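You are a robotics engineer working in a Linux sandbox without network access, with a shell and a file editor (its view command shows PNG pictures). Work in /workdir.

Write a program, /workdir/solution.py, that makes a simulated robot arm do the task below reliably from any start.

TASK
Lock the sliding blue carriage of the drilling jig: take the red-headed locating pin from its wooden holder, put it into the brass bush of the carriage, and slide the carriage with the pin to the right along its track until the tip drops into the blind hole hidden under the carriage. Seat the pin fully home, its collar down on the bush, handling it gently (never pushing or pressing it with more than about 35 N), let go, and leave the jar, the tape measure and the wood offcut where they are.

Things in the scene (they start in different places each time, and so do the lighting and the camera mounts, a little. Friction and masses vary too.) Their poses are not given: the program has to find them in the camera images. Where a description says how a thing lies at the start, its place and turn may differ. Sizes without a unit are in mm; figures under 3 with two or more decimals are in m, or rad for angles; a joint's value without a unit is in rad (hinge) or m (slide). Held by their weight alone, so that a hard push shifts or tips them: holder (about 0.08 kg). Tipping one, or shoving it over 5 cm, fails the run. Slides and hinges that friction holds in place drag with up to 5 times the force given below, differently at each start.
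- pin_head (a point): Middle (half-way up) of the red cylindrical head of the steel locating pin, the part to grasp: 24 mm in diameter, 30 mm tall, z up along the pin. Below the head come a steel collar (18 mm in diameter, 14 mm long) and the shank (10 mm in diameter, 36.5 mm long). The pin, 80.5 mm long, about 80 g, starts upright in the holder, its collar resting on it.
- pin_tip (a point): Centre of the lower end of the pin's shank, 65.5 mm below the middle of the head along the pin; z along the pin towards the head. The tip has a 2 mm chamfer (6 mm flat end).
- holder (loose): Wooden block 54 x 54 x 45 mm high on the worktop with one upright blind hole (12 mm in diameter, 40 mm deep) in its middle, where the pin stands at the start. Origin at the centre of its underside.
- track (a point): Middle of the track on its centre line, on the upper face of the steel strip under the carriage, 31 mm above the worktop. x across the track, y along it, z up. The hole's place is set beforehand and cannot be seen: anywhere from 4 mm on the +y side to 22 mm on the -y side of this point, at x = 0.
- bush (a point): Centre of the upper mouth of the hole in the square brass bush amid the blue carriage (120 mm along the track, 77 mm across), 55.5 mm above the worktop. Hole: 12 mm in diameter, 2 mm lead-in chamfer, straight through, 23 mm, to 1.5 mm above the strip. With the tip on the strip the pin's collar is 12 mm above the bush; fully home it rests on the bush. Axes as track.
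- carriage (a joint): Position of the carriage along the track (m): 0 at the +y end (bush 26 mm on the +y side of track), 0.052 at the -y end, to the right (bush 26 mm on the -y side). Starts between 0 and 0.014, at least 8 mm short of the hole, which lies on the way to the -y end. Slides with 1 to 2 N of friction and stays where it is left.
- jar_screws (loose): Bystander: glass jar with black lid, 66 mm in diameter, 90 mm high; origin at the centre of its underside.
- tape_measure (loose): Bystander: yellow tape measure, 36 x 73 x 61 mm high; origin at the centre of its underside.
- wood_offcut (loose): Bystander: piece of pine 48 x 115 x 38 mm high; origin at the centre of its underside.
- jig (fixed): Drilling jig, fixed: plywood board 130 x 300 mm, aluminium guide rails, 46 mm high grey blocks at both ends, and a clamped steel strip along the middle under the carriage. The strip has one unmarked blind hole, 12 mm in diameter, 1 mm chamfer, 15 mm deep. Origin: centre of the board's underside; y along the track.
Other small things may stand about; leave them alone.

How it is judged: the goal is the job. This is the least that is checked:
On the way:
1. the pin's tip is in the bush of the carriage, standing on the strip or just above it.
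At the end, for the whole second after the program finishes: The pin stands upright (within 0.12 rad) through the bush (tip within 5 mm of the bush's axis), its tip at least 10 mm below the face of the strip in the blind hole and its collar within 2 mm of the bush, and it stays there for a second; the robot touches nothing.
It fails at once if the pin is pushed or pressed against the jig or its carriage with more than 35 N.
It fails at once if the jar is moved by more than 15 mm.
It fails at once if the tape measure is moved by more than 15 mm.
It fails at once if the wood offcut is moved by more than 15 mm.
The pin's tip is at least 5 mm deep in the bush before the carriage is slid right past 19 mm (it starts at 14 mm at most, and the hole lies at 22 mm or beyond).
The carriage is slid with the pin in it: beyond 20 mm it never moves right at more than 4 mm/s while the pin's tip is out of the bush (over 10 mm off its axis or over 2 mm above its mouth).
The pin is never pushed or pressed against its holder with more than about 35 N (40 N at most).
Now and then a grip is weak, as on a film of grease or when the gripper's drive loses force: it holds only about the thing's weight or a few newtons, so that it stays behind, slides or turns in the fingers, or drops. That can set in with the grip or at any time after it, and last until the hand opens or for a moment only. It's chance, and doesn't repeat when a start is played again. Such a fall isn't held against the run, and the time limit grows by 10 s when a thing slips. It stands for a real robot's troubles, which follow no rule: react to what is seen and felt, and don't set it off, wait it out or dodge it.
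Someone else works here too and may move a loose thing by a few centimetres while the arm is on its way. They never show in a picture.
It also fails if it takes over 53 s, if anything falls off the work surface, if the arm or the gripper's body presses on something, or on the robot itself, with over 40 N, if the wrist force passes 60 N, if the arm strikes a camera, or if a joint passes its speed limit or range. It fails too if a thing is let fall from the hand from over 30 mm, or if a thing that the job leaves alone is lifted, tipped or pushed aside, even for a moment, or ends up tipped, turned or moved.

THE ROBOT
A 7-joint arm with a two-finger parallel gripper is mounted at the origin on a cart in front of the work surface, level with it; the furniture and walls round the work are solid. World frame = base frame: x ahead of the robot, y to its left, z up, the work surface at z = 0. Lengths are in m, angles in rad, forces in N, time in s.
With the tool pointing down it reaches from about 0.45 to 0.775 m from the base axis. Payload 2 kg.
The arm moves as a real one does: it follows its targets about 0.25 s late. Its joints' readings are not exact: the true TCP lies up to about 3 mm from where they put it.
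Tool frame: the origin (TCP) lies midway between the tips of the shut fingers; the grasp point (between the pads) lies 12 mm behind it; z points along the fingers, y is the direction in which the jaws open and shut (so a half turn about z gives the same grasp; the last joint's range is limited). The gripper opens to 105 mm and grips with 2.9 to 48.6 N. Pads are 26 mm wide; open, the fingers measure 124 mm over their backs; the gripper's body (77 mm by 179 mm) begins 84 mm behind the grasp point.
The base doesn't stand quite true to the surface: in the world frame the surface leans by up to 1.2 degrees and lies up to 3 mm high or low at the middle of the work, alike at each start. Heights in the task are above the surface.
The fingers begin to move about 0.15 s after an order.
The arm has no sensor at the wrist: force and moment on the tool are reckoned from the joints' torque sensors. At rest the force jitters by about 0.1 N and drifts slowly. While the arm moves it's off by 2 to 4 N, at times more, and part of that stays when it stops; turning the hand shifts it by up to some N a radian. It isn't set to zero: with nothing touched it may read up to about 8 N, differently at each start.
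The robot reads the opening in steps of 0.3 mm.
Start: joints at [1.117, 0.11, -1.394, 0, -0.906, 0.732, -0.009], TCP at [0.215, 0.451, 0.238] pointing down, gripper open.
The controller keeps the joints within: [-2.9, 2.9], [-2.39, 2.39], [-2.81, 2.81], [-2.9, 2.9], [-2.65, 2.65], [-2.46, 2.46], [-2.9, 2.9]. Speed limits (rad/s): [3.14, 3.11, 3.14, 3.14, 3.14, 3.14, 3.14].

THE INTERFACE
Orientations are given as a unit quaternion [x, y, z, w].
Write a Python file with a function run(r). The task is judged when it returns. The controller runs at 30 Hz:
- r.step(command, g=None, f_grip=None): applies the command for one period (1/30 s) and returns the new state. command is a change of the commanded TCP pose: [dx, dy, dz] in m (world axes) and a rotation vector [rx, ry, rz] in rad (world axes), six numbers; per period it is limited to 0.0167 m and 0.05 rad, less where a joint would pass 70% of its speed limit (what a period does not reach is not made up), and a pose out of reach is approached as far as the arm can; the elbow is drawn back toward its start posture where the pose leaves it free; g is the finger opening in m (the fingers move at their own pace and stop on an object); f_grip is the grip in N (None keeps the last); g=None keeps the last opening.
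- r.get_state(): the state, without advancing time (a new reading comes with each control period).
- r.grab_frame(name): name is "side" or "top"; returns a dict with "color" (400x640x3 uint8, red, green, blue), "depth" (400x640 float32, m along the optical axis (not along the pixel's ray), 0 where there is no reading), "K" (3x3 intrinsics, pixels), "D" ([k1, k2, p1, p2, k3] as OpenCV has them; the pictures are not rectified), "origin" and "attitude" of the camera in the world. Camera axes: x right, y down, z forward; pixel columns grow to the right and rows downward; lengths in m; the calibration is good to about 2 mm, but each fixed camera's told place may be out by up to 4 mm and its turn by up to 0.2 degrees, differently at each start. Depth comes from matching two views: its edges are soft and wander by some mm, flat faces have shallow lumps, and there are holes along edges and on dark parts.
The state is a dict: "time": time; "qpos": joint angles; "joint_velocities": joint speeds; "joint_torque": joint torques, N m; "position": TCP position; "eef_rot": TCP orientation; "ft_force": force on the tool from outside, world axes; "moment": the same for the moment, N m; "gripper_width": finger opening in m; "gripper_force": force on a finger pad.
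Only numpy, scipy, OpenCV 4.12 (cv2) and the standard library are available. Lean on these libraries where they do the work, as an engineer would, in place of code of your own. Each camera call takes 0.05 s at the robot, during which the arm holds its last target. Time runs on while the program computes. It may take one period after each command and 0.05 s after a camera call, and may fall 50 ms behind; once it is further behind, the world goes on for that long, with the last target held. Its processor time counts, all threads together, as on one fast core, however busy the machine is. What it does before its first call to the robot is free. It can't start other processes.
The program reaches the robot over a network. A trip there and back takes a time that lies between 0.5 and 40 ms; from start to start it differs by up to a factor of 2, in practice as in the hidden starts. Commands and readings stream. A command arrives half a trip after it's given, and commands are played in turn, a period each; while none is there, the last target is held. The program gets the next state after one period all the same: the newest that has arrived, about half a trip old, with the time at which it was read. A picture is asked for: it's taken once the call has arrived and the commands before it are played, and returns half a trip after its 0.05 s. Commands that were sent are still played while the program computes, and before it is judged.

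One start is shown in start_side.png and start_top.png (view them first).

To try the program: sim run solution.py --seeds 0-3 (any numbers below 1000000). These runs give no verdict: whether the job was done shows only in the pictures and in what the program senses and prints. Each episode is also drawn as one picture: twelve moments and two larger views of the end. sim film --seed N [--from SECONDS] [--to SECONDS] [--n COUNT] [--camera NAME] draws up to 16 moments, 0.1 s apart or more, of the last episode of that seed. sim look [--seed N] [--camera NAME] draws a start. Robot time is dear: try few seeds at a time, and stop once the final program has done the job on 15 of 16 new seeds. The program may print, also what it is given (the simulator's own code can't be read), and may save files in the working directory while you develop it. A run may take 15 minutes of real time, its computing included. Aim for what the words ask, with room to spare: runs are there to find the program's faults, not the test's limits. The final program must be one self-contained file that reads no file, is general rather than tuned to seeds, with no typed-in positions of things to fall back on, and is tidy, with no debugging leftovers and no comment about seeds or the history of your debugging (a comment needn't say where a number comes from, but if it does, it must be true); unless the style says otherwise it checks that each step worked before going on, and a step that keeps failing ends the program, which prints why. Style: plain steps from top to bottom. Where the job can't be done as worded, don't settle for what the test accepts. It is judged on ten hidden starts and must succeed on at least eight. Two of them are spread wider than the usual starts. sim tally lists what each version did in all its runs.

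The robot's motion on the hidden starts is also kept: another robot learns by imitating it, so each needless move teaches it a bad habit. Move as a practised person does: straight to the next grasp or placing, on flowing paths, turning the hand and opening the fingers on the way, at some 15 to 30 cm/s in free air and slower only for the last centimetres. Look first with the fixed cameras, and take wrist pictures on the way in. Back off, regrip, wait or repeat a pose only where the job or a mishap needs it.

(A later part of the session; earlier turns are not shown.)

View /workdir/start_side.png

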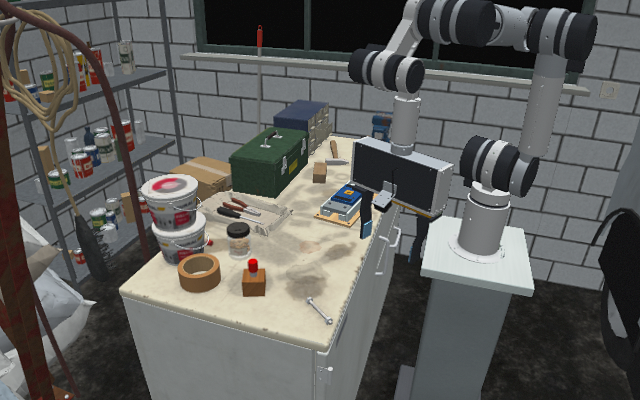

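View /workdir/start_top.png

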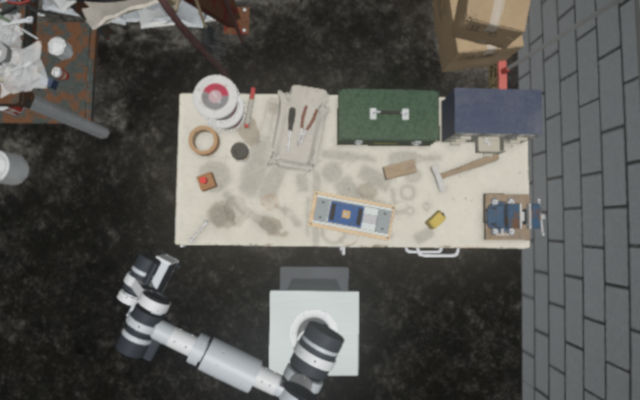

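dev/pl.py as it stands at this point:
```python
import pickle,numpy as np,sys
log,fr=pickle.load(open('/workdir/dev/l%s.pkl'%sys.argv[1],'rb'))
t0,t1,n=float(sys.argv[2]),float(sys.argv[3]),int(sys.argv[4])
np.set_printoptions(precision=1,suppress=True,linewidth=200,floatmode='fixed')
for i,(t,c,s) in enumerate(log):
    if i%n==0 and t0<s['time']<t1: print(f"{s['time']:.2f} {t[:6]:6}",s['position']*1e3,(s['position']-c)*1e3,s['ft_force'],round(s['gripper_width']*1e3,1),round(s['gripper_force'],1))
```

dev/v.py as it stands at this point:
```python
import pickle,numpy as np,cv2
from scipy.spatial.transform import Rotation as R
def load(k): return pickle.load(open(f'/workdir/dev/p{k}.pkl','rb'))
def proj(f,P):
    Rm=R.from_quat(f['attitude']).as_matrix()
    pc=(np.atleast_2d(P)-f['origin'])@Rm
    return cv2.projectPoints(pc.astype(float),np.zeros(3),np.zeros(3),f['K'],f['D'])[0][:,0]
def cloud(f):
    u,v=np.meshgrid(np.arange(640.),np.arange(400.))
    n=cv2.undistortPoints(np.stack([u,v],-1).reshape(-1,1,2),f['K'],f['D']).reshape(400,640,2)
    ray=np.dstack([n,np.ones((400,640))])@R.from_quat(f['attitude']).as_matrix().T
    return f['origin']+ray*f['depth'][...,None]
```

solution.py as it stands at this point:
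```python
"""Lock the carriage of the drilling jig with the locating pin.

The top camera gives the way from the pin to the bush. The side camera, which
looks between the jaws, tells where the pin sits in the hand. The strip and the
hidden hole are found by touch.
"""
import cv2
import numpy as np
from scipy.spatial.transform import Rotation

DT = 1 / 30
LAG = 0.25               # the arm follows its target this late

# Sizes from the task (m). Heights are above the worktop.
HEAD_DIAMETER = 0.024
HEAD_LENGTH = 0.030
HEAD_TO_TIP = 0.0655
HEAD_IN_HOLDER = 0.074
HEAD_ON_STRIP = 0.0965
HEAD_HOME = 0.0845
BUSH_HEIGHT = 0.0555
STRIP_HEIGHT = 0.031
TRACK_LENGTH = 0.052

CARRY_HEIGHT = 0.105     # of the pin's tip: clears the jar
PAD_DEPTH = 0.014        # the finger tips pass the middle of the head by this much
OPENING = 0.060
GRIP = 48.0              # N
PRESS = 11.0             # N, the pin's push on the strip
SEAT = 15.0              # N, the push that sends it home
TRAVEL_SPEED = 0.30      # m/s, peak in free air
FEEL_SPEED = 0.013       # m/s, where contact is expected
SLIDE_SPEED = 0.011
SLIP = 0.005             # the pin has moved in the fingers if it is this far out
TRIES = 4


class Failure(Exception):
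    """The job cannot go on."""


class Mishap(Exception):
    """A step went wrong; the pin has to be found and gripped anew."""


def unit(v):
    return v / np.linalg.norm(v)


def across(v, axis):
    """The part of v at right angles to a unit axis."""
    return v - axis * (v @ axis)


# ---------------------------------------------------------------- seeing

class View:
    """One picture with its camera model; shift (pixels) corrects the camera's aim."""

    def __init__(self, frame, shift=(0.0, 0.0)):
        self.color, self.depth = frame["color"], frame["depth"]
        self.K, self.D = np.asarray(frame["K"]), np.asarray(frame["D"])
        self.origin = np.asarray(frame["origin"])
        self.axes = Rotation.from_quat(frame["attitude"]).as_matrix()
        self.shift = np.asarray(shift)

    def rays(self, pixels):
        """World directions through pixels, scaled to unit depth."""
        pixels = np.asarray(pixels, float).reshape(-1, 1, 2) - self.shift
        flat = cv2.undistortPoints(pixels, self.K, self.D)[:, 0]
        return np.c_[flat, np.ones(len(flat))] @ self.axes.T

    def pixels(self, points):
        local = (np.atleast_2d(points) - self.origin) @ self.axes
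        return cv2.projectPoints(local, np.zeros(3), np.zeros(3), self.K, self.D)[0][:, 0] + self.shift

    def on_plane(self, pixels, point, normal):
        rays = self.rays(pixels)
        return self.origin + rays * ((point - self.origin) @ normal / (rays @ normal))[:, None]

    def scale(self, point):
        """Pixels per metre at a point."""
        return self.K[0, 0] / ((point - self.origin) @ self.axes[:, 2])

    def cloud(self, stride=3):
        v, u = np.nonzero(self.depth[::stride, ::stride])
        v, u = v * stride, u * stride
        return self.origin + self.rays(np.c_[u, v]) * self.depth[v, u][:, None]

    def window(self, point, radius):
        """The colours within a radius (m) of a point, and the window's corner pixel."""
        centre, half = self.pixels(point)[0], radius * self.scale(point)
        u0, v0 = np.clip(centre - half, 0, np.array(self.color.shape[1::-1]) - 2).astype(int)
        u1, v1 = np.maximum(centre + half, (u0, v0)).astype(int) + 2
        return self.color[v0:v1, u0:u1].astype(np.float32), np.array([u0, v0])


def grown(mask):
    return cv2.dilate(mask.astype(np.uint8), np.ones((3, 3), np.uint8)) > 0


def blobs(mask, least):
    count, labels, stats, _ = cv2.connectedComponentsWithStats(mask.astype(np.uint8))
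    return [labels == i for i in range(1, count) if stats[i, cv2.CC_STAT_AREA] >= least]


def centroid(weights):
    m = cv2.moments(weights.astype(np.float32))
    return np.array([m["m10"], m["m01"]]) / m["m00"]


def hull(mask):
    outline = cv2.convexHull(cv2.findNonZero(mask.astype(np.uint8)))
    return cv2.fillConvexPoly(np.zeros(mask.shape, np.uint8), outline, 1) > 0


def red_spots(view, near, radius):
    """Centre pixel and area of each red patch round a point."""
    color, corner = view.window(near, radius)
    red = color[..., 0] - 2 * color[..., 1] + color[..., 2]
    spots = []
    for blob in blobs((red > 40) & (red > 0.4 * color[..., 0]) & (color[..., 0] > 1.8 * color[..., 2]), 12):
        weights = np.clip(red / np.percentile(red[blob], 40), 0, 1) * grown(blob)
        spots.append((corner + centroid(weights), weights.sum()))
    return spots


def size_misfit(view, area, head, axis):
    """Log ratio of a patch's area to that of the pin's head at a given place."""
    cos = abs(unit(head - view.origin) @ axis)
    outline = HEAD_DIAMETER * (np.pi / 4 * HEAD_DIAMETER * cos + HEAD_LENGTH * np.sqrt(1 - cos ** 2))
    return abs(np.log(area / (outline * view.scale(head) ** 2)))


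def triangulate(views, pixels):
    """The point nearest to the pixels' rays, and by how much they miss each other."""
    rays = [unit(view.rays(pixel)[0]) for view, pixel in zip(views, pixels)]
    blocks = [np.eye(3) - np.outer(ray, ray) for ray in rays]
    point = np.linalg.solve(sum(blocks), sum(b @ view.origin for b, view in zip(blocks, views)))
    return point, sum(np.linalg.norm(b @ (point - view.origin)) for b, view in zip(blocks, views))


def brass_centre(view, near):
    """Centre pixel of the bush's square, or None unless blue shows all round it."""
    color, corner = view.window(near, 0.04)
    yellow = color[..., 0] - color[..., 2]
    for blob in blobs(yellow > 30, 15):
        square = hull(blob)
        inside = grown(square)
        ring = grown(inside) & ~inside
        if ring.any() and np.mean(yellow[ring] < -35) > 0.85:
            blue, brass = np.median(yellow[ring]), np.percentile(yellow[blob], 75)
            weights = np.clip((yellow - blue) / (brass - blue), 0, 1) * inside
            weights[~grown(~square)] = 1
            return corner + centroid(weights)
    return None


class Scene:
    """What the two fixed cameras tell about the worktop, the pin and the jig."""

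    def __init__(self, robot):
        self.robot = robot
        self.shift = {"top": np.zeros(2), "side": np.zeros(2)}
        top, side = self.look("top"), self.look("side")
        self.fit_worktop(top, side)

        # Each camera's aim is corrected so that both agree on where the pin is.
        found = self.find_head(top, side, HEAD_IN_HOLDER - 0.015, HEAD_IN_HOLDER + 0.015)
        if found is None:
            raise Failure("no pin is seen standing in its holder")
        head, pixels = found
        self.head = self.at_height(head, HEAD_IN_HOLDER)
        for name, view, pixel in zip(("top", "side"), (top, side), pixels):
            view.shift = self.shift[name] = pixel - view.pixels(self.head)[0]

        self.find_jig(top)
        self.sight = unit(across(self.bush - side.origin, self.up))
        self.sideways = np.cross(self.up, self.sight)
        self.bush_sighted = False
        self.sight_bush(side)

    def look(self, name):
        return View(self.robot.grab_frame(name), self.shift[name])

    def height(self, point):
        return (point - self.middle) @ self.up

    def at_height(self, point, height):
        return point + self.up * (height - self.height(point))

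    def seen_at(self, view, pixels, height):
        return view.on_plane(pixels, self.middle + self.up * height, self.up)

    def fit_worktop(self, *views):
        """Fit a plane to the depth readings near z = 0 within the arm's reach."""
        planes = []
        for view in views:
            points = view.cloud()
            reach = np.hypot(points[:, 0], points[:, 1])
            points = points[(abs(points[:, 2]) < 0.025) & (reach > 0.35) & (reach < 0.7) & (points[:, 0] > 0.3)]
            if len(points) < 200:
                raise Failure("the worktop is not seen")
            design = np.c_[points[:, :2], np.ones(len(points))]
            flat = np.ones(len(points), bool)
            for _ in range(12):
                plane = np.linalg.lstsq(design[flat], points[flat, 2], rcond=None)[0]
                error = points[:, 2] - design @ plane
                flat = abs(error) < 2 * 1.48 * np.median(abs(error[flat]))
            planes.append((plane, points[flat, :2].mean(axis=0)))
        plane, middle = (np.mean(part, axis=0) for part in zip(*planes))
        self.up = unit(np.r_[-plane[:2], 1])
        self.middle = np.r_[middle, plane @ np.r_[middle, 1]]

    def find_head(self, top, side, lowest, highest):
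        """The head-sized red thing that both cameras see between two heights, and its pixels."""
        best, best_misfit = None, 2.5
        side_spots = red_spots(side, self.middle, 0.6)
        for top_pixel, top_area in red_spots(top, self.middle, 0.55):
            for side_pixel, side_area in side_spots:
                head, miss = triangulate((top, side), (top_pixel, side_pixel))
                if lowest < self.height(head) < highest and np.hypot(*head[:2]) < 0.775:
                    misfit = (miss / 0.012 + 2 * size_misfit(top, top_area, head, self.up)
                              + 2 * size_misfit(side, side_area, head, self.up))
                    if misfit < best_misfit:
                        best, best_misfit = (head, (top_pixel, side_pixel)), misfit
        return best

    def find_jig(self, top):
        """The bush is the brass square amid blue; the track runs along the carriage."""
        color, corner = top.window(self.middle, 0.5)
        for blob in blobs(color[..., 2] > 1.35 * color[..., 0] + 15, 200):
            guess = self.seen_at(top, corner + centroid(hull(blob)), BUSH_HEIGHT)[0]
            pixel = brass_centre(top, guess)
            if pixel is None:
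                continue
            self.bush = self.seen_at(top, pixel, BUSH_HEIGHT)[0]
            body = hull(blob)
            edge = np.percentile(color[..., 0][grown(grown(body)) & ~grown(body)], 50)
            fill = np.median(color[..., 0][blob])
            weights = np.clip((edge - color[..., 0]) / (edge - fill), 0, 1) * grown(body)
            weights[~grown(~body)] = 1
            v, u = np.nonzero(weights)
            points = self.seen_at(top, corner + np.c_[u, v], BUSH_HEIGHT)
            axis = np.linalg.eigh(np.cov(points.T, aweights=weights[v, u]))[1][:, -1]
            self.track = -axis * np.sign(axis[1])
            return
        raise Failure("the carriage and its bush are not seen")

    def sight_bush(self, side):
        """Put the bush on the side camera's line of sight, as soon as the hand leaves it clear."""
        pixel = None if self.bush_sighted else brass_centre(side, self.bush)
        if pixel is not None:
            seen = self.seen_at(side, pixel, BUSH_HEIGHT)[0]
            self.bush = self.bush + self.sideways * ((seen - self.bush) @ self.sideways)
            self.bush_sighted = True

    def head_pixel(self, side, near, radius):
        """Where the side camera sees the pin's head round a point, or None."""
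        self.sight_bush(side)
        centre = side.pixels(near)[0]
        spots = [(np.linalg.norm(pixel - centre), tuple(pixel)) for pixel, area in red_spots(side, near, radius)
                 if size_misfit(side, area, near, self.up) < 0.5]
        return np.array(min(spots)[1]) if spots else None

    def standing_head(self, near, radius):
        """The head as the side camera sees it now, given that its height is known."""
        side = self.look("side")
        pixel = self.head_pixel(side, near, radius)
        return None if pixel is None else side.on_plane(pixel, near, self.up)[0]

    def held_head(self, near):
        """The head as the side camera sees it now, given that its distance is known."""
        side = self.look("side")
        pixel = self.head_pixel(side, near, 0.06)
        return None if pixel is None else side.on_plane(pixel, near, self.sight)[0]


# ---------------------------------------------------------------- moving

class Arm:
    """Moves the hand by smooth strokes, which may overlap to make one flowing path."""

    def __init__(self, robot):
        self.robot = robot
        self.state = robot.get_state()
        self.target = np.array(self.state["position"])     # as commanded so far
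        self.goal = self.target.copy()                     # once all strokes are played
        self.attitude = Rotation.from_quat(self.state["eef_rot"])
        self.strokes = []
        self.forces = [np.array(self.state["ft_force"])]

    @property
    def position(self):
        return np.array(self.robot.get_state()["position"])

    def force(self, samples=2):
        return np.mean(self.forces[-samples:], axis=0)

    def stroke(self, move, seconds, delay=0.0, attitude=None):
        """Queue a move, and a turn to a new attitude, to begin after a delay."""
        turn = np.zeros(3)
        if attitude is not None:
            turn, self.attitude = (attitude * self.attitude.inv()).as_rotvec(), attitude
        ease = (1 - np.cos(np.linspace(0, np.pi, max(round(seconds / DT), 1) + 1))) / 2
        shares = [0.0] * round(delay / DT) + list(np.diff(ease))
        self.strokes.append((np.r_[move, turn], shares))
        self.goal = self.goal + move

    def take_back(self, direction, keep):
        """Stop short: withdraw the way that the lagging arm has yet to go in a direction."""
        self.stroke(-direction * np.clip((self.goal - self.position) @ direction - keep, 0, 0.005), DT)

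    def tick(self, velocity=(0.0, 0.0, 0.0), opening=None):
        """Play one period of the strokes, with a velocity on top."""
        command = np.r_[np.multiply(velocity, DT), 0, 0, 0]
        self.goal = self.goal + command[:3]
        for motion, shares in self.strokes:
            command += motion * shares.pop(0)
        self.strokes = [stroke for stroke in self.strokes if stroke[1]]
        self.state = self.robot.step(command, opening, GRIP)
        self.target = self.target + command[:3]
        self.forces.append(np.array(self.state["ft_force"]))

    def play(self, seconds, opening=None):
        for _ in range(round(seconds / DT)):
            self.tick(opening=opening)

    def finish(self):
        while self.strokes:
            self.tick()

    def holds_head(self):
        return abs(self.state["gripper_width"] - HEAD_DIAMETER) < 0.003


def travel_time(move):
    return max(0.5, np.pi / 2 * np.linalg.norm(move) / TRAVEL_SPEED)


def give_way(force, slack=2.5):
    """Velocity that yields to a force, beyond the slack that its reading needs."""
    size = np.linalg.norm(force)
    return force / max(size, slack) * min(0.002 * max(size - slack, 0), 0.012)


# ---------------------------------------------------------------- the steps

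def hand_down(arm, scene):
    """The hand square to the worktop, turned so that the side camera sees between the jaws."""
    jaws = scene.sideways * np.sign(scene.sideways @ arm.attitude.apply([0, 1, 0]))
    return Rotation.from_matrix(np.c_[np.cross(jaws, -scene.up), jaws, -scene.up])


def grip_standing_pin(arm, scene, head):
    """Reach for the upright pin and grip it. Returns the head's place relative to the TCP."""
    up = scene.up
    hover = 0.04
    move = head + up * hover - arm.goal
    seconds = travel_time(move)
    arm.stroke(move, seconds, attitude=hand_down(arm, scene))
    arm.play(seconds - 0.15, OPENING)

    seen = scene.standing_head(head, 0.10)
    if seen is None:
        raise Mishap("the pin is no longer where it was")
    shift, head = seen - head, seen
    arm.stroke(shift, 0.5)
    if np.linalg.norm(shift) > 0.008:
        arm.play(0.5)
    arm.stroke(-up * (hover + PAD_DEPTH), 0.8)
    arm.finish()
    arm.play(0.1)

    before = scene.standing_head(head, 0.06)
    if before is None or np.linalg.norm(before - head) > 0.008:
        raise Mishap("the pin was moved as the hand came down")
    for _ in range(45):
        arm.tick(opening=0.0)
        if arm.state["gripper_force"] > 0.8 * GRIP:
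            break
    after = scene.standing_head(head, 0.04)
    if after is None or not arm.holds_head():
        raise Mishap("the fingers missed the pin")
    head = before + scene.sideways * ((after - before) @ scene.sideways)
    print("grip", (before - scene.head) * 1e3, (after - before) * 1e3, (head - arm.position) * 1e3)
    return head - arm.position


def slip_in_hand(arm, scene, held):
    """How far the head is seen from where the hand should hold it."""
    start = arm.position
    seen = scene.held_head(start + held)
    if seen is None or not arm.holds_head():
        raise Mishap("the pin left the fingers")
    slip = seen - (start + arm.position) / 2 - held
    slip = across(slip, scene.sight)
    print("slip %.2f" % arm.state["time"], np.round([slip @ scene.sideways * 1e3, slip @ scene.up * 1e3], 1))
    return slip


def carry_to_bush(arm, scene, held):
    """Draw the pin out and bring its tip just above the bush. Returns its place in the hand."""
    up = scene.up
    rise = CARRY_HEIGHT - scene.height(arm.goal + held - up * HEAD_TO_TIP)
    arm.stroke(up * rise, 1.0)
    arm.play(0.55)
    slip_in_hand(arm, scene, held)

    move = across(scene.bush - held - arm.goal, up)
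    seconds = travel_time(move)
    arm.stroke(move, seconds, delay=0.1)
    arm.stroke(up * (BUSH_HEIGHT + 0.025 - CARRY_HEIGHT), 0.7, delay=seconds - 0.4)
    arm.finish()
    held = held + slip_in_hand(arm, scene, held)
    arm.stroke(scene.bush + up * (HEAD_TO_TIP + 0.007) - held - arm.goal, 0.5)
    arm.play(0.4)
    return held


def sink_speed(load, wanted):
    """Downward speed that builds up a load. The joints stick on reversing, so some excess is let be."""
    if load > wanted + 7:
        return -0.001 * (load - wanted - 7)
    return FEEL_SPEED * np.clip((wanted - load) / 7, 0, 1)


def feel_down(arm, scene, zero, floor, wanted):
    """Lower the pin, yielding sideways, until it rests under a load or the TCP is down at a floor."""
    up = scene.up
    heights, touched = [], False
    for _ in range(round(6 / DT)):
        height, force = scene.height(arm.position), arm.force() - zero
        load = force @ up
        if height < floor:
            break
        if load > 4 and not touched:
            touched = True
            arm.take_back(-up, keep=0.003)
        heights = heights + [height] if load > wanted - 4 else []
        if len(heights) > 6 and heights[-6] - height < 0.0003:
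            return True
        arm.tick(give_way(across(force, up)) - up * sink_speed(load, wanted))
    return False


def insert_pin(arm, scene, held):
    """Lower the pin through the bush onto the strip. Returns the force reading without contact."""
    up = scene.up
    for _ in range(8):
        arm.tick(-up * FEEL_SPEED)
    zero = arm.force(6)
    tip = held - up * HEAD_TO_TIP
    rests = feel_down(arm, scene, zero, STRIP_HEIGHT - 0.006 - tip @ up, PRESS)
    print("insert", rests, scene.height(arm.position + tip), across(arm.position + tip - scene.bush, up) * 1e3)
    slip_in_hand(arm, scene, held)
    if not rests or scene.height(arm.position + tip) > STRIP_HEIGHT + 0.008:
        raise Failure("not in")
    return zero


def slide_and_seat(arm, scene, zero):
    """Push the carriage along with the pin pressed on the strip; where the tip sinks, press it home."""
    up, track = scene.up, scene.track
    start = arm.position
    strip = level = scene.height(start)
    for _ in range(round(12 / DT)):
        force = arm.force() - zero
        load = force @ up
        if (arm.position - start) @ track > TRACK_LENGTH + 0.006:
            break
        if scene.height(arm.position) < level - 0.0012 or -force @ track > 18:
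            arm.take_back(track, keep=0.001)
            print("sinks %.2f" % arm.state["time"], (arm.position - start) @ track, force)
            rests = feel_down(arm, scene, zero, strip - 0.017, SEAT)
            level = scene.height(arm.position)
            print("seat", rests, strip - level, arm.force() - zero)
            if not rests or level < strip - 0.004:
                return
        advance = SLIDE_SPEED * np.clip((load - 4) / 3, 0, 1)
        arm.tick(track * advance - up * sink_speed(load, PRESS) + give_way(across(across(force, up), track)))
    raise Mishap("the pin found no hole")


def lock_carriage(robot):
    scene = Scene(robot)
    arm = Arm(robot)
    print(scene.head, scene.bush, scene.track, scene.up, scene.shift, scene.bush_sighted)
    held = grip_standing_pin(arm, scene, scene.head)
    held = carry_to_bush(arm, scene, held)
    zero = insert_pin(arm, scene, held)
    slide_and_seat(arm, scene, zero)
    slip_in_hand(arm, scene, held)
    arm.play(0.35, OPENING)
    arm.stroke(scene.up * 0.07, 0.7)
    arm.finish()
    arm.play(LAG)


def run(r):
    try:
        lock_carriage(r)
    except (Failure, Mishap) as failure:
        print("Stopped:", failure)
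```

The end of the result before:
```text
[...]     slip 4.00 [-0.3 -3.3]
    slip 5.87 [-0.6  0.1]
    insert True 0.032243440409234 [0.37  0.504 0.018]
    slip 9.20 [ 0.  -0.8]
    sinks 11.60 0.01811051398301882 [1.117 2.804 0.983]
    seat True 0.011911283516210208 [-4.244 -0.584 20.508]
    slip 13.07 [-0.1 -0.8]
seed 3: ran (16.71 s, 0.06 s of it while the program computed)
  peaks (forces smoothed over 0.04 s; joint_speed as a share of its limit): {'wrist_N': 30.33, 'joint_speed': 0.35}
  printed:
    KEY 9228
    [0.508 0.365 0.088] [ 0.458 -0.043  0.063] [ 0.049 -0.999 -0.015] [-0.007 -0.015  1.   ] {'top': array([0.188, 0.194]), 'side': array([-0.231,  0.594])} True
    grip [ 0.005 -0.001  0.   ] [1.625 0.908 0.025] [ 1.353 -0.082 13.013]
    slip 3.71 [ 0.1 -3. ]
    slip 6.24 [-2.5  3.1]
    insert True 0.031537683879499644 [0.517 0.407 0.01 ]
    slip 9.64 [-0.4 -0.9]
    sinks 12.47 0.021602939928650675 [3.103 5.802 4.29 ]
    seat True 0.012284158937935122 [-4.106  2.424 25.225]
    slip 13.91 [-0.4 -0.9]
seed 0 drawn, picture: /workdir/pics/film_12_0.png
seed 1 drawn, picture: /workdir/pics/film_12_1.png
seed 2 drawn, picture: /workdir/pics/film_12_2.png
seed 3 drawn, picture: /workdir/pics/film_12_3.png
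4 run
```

```bash
cd /workdir; python3 dev/pl.py 3468 8.7 13.6 2;  python3 dev/pl.py 2255 9.2 15 3
```

```text
8.76 feel_d [433.0 -32.0  86.7] [ 0.1 -0.4  3.9] [ 1.4  1.5 -0.8] 23.1 48.0
8.82 feel_d [433.0 -31.7  85.8] [ 0.1 -0.2  3.9] [ 0.9  1.2 -0.3] 23.1 48.0
8.89 feel_d [433.1 -31.5  85.0] [ 0.1 -0.0  4.0] [1.1 1.3 0.2] 23.1 48.0
8.96 feel_d [433.1 -31.5  84.4] [0.2 0.0 4.3] [-0.7  1.1  9.9] 23.1 48.0
9.03 feel_d [433.2 -31.5  84.4] [0.3 0.0 3.2] [-1.2  0.5 13.1] 23.1 48.0
9.09 feel_d [433.3 -31.5  84.3] [0.4 0.0 3.1] [-1.8  0.3 16.7] 23.1 48.0
9.16 feel_d [433.4 -31.5  84.3] [0.5 0.0 3.1] [-2.1  0.0 17.7] 23.1 48.0
9.29 slide_ [433.4 -31.5  84.3] [0.4 0.8 3.0] [-2.5  1.0 17.9] 23.1 48.0
9.36 slide_ [433.5 -31.5  84.3] [0.4 1.5 2.9] [-2.5  0.5 18.2] 23.1 48.0
9.43 slide_ [433.5 -31.5  84.3] [0.3 2.2 2.8] [-2.8  0.6 18.8] 23.1 48.0
9.49 slide_ [433.5 -31.5  84.3] [0.2 3.0 2.7] [-2.5  0.5 20.1] 23.1 48.0
9.56 slide_ [433.5 -31.5  84.3] [0.2 3.7 2.4] [-2.5  0.5 21.7] 23.1 48.0
9.62 slide_ [433.5 -31.5  84.2] [0.1 4.4 2.1] [-2.6  0.5 23.1] 23.1 48.0
9.69 slide_ [433.5 -31.5  84.2] [0.1 5.2 1.7] [-2.3  0.8 23.8] 23.1 48.0
9.76 slide_ [433.5 -31.5  84.2] [-0.0  5.9  1.2] [-2.9  0.7 24.4] 23.1 48.0
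9.82 slide_ [433.5 -31.8  84.2] [-0.1  6.4  0.7] [-2.7  1.4 23.6] 23.1 48.0
9.89 slide_ [433.5 -32.1  84.2] [-0.2  6.8  0.2] [-2.3  2.1 22.4] 23.1 48.0
9.96 slide_ [433.5 -32.4  84.2] [-0.3  7.2 -0.1] [-2.1  2.2 21.6] 23.1 48.0
10.03 slide_ [433.5 -32.8  84.2] [-0.5  7.6 -0.5] [-1.6  3.3 20.8] 23.1 48.0
10.09 slide_ [433.5 -33.1  84.2] [-0.6  8.0 -0.7] [-0.4  4.2 20.4] 23.1 48.0
10.16 slide_ [433.5 -33.4  84.2] [-0.8  8.4 -0.9] [-0.3  4.9 17.0] 23.1 48.0
10.22 slide_ [433.6 -33.7  84.3] [-0.9  8.9 -0.9] [-0.3  6.2 16.1] 23.1 48.0
10.29 slide_ [433.6 -34.0  84.3] [-1.0  9.2 -0.9] [-0.0  7.2 15.2] 23.1 48.0
10.36 slide_ [433.7 -34.3  84.3] [-1.1  9.6 -0.9] [-0.0  8.1 14.2] 23.1 48.0
10.43 slide_ [433.7 -34.8  84.2] [-1.2  9.9 -0.9] [ 0.1  8.6 14.3] 23.1 48.0
10.49 slide_ [433.8 -35.4  84.2] [-1.3 10.0 -0.9] [ 0.7  9.3 14.3] 23.1 48.0
10.56 slide_ [433.9 -36.1  84.2] [-1.3 10.0 -0.9] [ 0.7  9.5 13.1] 23.1 48.0
10.62 slide_ [434.1 -36.8  84.2] [-1.4 10.0 -0.9] [ 1.5  9.0 12.1] 23.1 48.0
10.69 slide_ [434.2 -37.5  84.2] [-1.4 10.0 -0.9] [ 1.0  9.0 12.1] 23.1 48.0
10.76 slide_ [434.3 -38.2  84.2] [-1.4 10.0 -0.9] [ 1.3  8.4 12.0] 23.1 48.0
10.82 slide_ [434.4 -38.9  84.2] [-1.5 10.1 -0.9] [ 2.0  9.2 12.5] 23.1 48.0
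10.89 slide_ [434.6 -39.6  84.2] [-1.6 10.1 -0.9] [ 2.7  9.4 12.5] 23.1 48.0
10.96 slide_ [434.7 -40.3  84.2] [-1.8 10.0 -0.9] [ 2.2  9.3 11.8] 23.1 48.0
11.03 slide_ [434.9 -41.0  84.2] [-1.9 10.0 -0.9] [ 2.3  9.3 11.7] 23.1 48.0
11.09 slide_ [435.1 -41.7  84.1] [-2.0 10.0 -0.9] [ 1.6  9.6 11.7] 23.1 48.0
11.16 slide_ [435.2 -42.4  84.1] [-2.1 10.0 -0.9] [ 1.6  8.9 11.5] 23.1 48.0
11.22 slide_ [435.4 -43.1  84.0] [-2.1 10.0 -1.0] [ 0.6  7.6 11.7] 23.1 48.0
11.29 slide_ [435.6 -43.8  84.0] [-2.1 10.1 -1.0] [ 0.8  6.9 11.1] 23.1 48.0
11.36 slide_ [435.7 -44.5  83.9] [-2.1 10.1 -1.1] [ 1.3  7.6 10.8] 23.1 48.0
11.43 slide_ [435.8 -45.2  83.7] [-2.2 10.1 -1.2] [1.4 7.3 9.8] 23.1 48.0
11.49 slide_ [435.8 -45.9  83.3] [-2.4 10.1 -1.6] [2.5 5.4 1.3] 23.1 48.0
11.56 slide_ [435.8 -46.7  82.8] [-2.5  9.5 -1.3] [2.7 6.5 2.1] 23.1 48.0
11.62 feel_d [435.8 -47.3  82.4] [-1.5  3.8 -1.0] [3.0 6.3 1.4] 23.1 48.0
11.69 feel_d [435.9 -47.9  82.1] [-1.5  3.0 -0.4] [2.6 5.5 1.2] 23.1 48.0
11.76 feel_d [435.9 -47.9  82.0] [-1.7  2.7  0.3] [2.5 6.0 1.0] 23.1 48.0
11.82 feel_d [435.9 -47.9  82.0] [-1.7  2.5  1.2] [1.8 5.5 1.1] 23.1 48.0
11.89 feel_d [436.0 -47.9  82.0] [-1.8  2.2  2.1] [1.9 5.3 1.0] 23.1 48.0
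11.96 feel_d [436.1 -47.9  81.8] [-1.7  2.1  2.8] [1.5 5.2 1.6] 23.1 48.0
12.03 feel_d [436.2 -47.7  81.4] [-1.7  2.2  3.2] [1.4 3.5 0.6] 23.1 48.0
12.09 feel_d [436.4 -47.5  80.9] [-1.5  2.4  3.6] [0.2 2.7 1.2] 23.1 48.0
12.16 feel_d [436.6 -47.4  80.4] [-1.2  2.5  3.9] [-0.1  3.2  1.3] 23.1 48.0
12.22 feel_d [436.7 -47.3  79.5] [-1.1  2.5  3.9] [-1.5  4.4  2.2] 23.1 48.0
12.29 feel_d [436.8 -47.2  78.5] [-1.0  2.5  3.8] [-1.6  4.4  3.1] 23.1 48.0
12.36 feel_d [436.8 -47.2  77.6] [-1.0  2.5  3.1] [-1.6  4.0  2.6] 23.1 48.0
12.43 feel_d [436.8 -47.1  76.8] [-1.0  2.5  3.1] [-1.9  4.2  3.2] 23.1 48.0
12.49 feel_d [436.7 -47.1  76.0] [-0.9  2.4  3.2] [-1.9  4.5  3.5] 23.1 48.0
12.56 feel_d [436.7 -47.0  75.4] [-0.8  2.4  3.4] [-1.7  4.4  3.7] 23.1 48.0
12.62 feel_d [436.7 -47.0  74.7] [-0.7  2.3  3.5] [-1.9  5.5  3.6] 23.1 48.0
12.69 feel_d [436.7 -46.9  73.9] [-0.6  2.1  3.6] [-2.4  5.5  3.9] 23.1 48.0
12.76 feel_d [436.7 -47.0  73.1] [-0.4  1.8  3.7] [-3.4  6.0  4.3] 23.1 48.0
12.82 feel_d [436.7 -46.9  72.3] [-0.2  1.6  3.8] [-3.0  5.9  7.7] 23.1 48.0
12.89 feel_d [436.7 -46.9  72.2] [0.1 1.3 4.3] [-3.7  5.3 13.3] 23.1 48.0
12.96 feel_d [436.7 -46.8  72.1] [0.5 1.1 4.2] [-4.9  5.1 19.7] 23.1 48.0
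13.03 feel_d [436.7 -46.8  72.0] [0.9 0.8 4.1] [-6.1  4.3 26.1] 23.1 48.0
13.16 lock_c [436.8 -46.8  71.8] [1.2 0.7 3.8] [-7.5  3.2 35.3] 23.1 48.0
13.22 lock_c [436.8 -46.7  71.8] [1.2 0.8 3.8] [-7.8  3.1 38.3] 23.1 48.0
13.29 lock_c [436.8 -46.7  71.7] [1.2 0.8 3.7] [-7.8  3.2 40.5] 23.1 48.0
13.36 lock_c [439.3 -47.3  70.2] [3.8 0.2 2.1] [3.6 0.2 1.4] 29.0 0.0
13.43 lock_c [438.5 -47.2  68.8] [2.9 0.3 0.8] [ 2.3  0.7 -0.3] 39.4 0.0
13.49 lock_c [437.9 -47.1  68.5] [2.4 0.4 0.0] [2.7 1.7 0.9] 50.5 0.0
13.56 lock_c [437.9 -47.4  68.4] [ 2.3  0.2 -3.1] [3.0 1.6 0.7] 57.7 0.0
9.29 feel_d [521.8 -26.5  87.6] [0.1 0.1 3.9] [-4.5 -0.1 -2.2] 23.1 48.0
9.39 feel_d [521.9 -26.4  86.4] [0.1 0.2 3.9] [-4.5  1.0 -3.0] 23.1 48.0
9.49 feel_d [522.0 -26.4  85.8] [0.3 0.2 3.4] [-6.5 -0.4  6.3] 23.1 48.0
9.59 feel_d [522.1 -26.5  85.7] [0.4 0.1 3.4] [-7.6 -0.6 10.9] 23.1 48.0
9.69 feel_d [522.1 -26.5  85.7] [0.4 0.1 3.4] [-8.0 -0.8 12.3] 23.1 48.0
9.86 slide_ [522.2 -26.5  85.7] [0.7 1.2 3.4] [-8.7 -1.2 13.0] 23.1 48.0
9.96 slide_ [522.2 -26.5  85.7] [1.1 2.3 3.4] [-8.3 -1.7 14.2] 23.1 48.0
10.06 slide_ [522.1 -26.5  85.6] [1.3 3.3 3.3] [-8.5 -1.2 17.4] 23.1 48.0
10.16 slide_ [522.2 -26.5  85.6] [1.7 4.4 3.0] [-8.3 -1.0 19.4] 23.1 48.0
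10.26 slide_ [522.2 -26.5  85.5] [2.1 5.4 2.4] [-8.9 -1.6 21.2] 23.1 48.0
10.36 slide_ [522.2 -26.5  85.5] [2.4 6.5 1.8] [-8.5 -1.9 22.6] 23.1 48.0
10.46 slide_ [522.2 -27.0  85.5] [2.7 7.1 1.0] [-7.2  1.3 21.4] 23.1 48.0
10.56 slide_ [522.3 -27.4  85.5] [3.1 7.8 0.3] [-7.5  2.6 21.1] 23.1 48.0
10.66 slide_ [522.3 -27.9  85.5] [ 3.4  8.3 -0.2] [-5.5  3.0 20.0] 23.1 48.0
10.76 slide_ [522.3 -28.5  85.6] [ 3.6  8.8 -0.6] [-5.3  4.1 15.5] 23.1 48.0
10.86 slide_ [522.2 -28.9  85.6] [ 3.8  9.5 -0.7] [-4.3  6.8 13.1] 23.1 48.0
10.96 slide_ [522.1 -29.4  85.6] [ 4.0 10.0 -0.6] [-3.4  7.8  9.8] 23.1 48.0
11.06 slide_ [521.9 -30.4  85.6] [ 4.0 10.1 -0.6] [-3.2  7.0  9.1] 23.1 48.0
11.16 slide_ [521.6 -31.5  85.6] [ 4.0 10.1 -0.6] [-4.4  7.1  7.6] 23.1 48.0
11.26 slide_ [521.3 -32.6  85.6] [ 4.0 10.0 -0.6] [-4.8  6.4  7.4] 23.1 48.0
11.36 slide_ [521.0 -33.6  85.5] [ 4.0 10.0 -0.5] [-5.2  7.1  6.9] 23.1 48.0
11.46 slide_ [520.8 -34.7  85.5] [ 4.0 10.0 -0.3] [-3.7  6.9  7.2] 23.1 48.0
11.56 slide_ [520.5 -35.8  85.5] [ 4.0 10.0 -0.2] [-3.8  7.6  8.1] 23.1 48.0
11.66 slide_ [520.3 -36.9  85.5] [ 4.1 10.0 -0.3] [-4.3  7.9  9.6] 23.1 48.0
11.76 slide_ [520.1 -37.9  85.4] [ 4.1 10.0 -0.3] [-3.9  7.3 10.1] 23.1 48.0
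11.86 slide_ [519.8 -39.0  85.4] [ 4.1 10.0 -0.3] [-3.2  7.8  9.4] 23.1 48.0
11.96 slide_ [519.6 -40.0  85.4] [ 4.1 10.0 -0.3] [-2.1  7.9  9.3] 23.1 48.0
12.06 slide_ [519.3 -41.1  85.4] [ 4.2 10.0 -0.3] [-2.9  7.6  9.1] 23.1 48.0
12.16 slide_ [519.1 -42.2  85.3] [ 4.2 10.0 -0.3] [-3.1  7.8  9.7] 23.1 48.0
12.26 slide_ [518.8 -43.3  85.3] [ 4.2 10.0 -0.3] [-4.1  8.4  9.8] 23.1 48.0
12.36 slide_ [518.6 -44.3  85.3] [ 4.2 10.0 -0.3] [-4.6  8.7 10.6] 23.1 48.0
12.46 slide_ [518.3 -45.4  85.2] [ 4.2 10.0 -0.3] [-4.8  8.4 10.1] 23.1 48.0
12.56 slide_ [518.1 -46.5  85.2] [ 4.2 10.0 -0.3] [-3.9  8.6 10.4] 23.1 48.0
12.66 slide_ [517.8 -47.6  85.2] [ 4.2 10.0 -0.3] [-3.2  8.5 10.7] 23.1 48.0
12.76 slide_ [517.5 -48.6  85.2] [ 4.2 10.0 -0.3] [-3.6  9.0 10.9] 23.1 48.0
12.86 slide_ [517.3 -49.7  85.1] [ 4.2 10.0 -0.3] [-3.1  8.2 10.5] 23.1 48.0
12.96 slide_ [517.0 -50.8  85.1] [ 4.2  9.9 -0.3] [-3.1  6.7 10.4] 23.1 48.0
13.06 slide_ [516.7 -52.0  85.0] [ 4.2  9.9 -0.4] [-2.8  6.6  9.7] 23.1 48.0
13.16 slide_ [516.4 -53.1  84.8] [ 4.2  9.8 -0.6] [-3.0  6.4  8.0] 23.1 48.0
13.26 slide_ [515.8 -54.4  83.9] [ 3.8  9.4 -1.0] [-2.7  3.4 -0.9] 23.1 48.0
13.36 feel_d [515.1 -56.6  83.6] [ 1.8  2.2 -0.2] [-3.3  3.5 -1.8] 23.1 48.0
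13.46 feel_d [514.8 -58.0  83.7] [1.4 0.7 1.2] [-3.6  5.6 -4.5] 23.1 48.0
13.56 feel_d [514.8 -58.0  83.6] [1.2 0.2 2.5] [-3.9  5.7 -2.5] 23.1 48.0
13.66 feel_d [514.8 -57.9  83.6] [ 1.1 -0.3  3.7] [-3.9  4.8  0.4] 23.1 48.0
13.76 feel_d [514.9 -58.0  83.3] [ 1.0 -0.7  3.7] [-3.5  5.6  2.5] 23.1 48.0
13.86 feel_d [514.9 -58.1  83.1] [ 0.9 -1.5  4.8] [-3.8  6.4  5.2] 23.1 48.0
13.96 feel_d [514.9 -58.1  82.6] [ 0.6 -2.3  5.5] [-4.1  7.2 -1.9] 23.1 48.0
14.06 feel_d [514.7 -57.7  81.9] [ 0.2 -2.6  6.1] [-2.8  6.9 -1.7] 23.1 48.0
14.16 feel_d [514.6 -57.2  81.3] [-0.2 -2.9  6.8] [-2.4  5.6 -1.7] 23.1 48.0
14.26 feel_d [514.5 -56.8  80.0] [-0.5 -2.9  6.8] [-2.7  4.7 -1.6] 23.1 48.0
14.36 feel_d [514.6 -56.3  77.9] [-0.8 -2.8  6.0] [-2.2  3.0 -2.4] 23.1 48.0
14.46 feel_d [514.5 -55.5  75.5] [-1.0 -2.1  4.9] [-2.3  0.3 -2.9] 23.1 48.0
14.56 feel_d [514.5 -55.0  73.6] [-1.0 -1.6  4.2] [-3.8 -1.1 -2.4] 23.1 48.0
14.66 feel_d [514.7 -54.9  73.1] [-0.9 -1.6  4.7] [-6.6 -2.2 13.3] 23.1 48.0
14.76 feel_d [514.7 -55.0  73.0] [-0.8 -1.5  4.6] [-8.0 -2.3 19.4] 23.1 48.0
14.93 lock_c [514.8 -55.0  72.9] [-0.6 -1.4  4.5] [-9.1 -2.3 24.4] 23.1 48.0
```

```bash
cd /workdir/dev; cat > a.py <<'E'
import pickle,numpy as np,cv2
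from v import proj
rows=[]
for k in ('2255','3468','3811','9228'):
    log,fr=pickle.load(open(f'l{k}.pkl','rb')); row=[]
    for n,f,s in fr[-4:]:
        u,v=proj(f,fr[-2][2]['position'])[0].astype(int)
        row.append(cv2.resize(f['color'][v-22:v+23,u-22:u+23],None,fx=10,fy=10,interpolation=cv2.INTER_NEAREST))
    rows.append(np.hstack(row))
cv2.imwrite('a.png',np.vstack(rows)[...,::-1])
E
python3 a.py
```

View /workdir/dev/a.png

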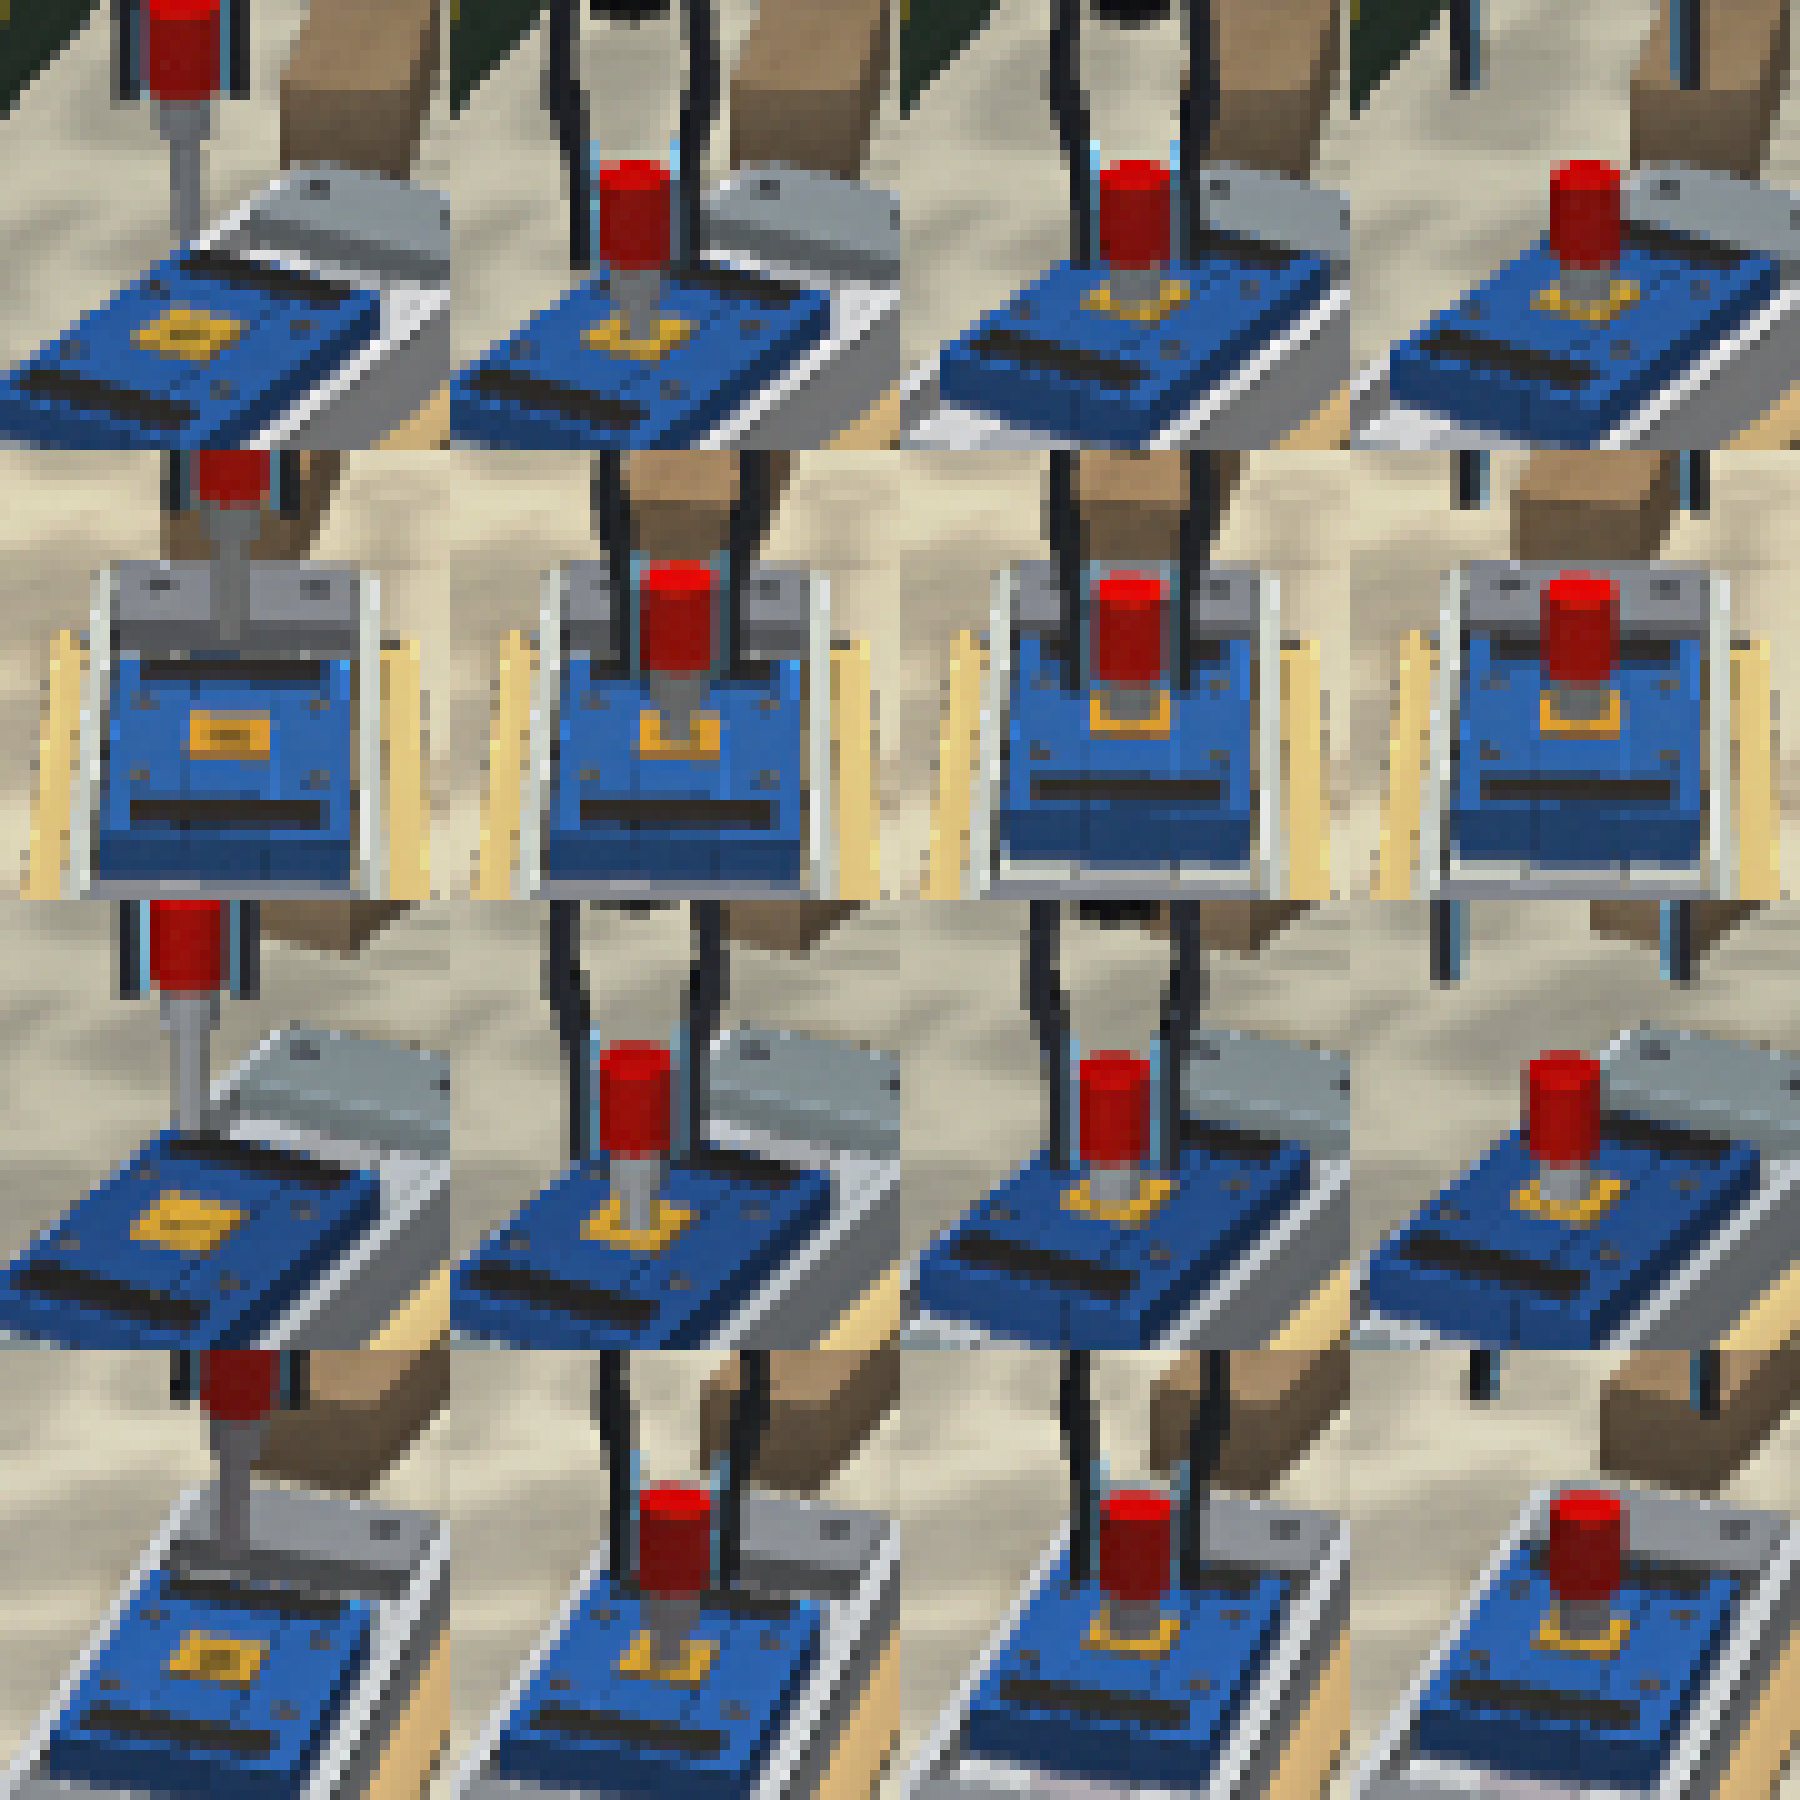

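```bash
cd /workdir; python3 - <<'E'
s=open('solution.py').read()
a=s.index("    def held_head"); b=s.index("# ---------------------------------------------------------------- moving")
s=s[:a]+'''    def held_head(self, near):
        """The head as the side camera sees it now, given that its distance is known."""
        side = self.look("side")
        pixel = self.head_pixel(side, near, 0.06)
        return None if pixel is None else side.on_plane(pixel, near, self.sight)[0]

    def head_in_bush(self, near):
        """The head of a pin that stands in the bush, placed by the brass round it; else None."""
        side = self.look("side")
        pixel = self.head_pixel(side, near, 0.06)
        if pixel is None:
            return None
        color, corner = side.window(self.seen_at(side, pixel, (HEAD_ON_STRIP + HEAD_HOME) / 2)[0]
                                    - self.up * 0.035, 0.022)
        brass = (color[..., 0] - color[..., 2] > 15) & (color[..., 1] > 0.6 * color[..., 0])
        if brass.sum() < 8:
            return None
        bush = self.seen_at(side, corner + centroid(hull(brass)), BUSH_HEIGHT)[0]
        head = side.on_plane(pixel, bush, self.sight)[0]
        on_track = np.linalg.norm(across(bush - self.bush, self.track)) < 0.006
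        return head if on_track and np.linalg.norm(across(head - bush, self.up)) < 0.008 else None


'''+s[b:]
open('solution.py','w').write(s)
E
cat > dev/off2.py <<'E'
import sys,pickle; sys.path.insert(0,'/workdir')
from solution import *
np.set_printoptions(precision=1,suppress=True,linewidth=200)
class Fk:
    def grab_frame(s,n): return s.f[n]
for k in sys.argv[1:]:
    log,fr=pickle.load(open(f'/workdir/dev/l{k}.pkl','rb'))
    r=Fk(); r.f={n:f for n,f,_ in fr[:2]}; sc=Scene(r)
    out=[]
    for i in(-3,-2,-1):
        r.f['side']=fr[i][1]; near=fr[min(i,-2)][2]['position']+[0,0,.013]
        h=sc.head_in_bush(near); out.append(None if h is None else (round(sc.height(h)*1e3,1),round(float((h-near)@sc.track*1e3),1)))
    print(k,out, 'bush side-top',(sc.seen_at(v:=View(fr[1][1],sc.shift['side']),brass_centre(v,sc.bush),BUSH_HEIGHT)[0]-sc.bush)@sc.sight*1e3)
E
python3 dev/off2.py 2255 3468 3811 9228
```

```text
2255 [None, None, None] bush side-top -2.0241823655850855
3468 [(np.float64(89.1), 11.7), (np.float64(85.6), -5.4), (np.float64(85.4), -5.2)] bush side-top -5.969139103311615
3811 [None, None, None] bush side-top -3.2033664295036184
9228 [(np.float64(91.7), 9.5), (np.float64(87.5), -6.4), (np.float64(87.4), -6.4)] bush side-top -3.798882532611789
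```

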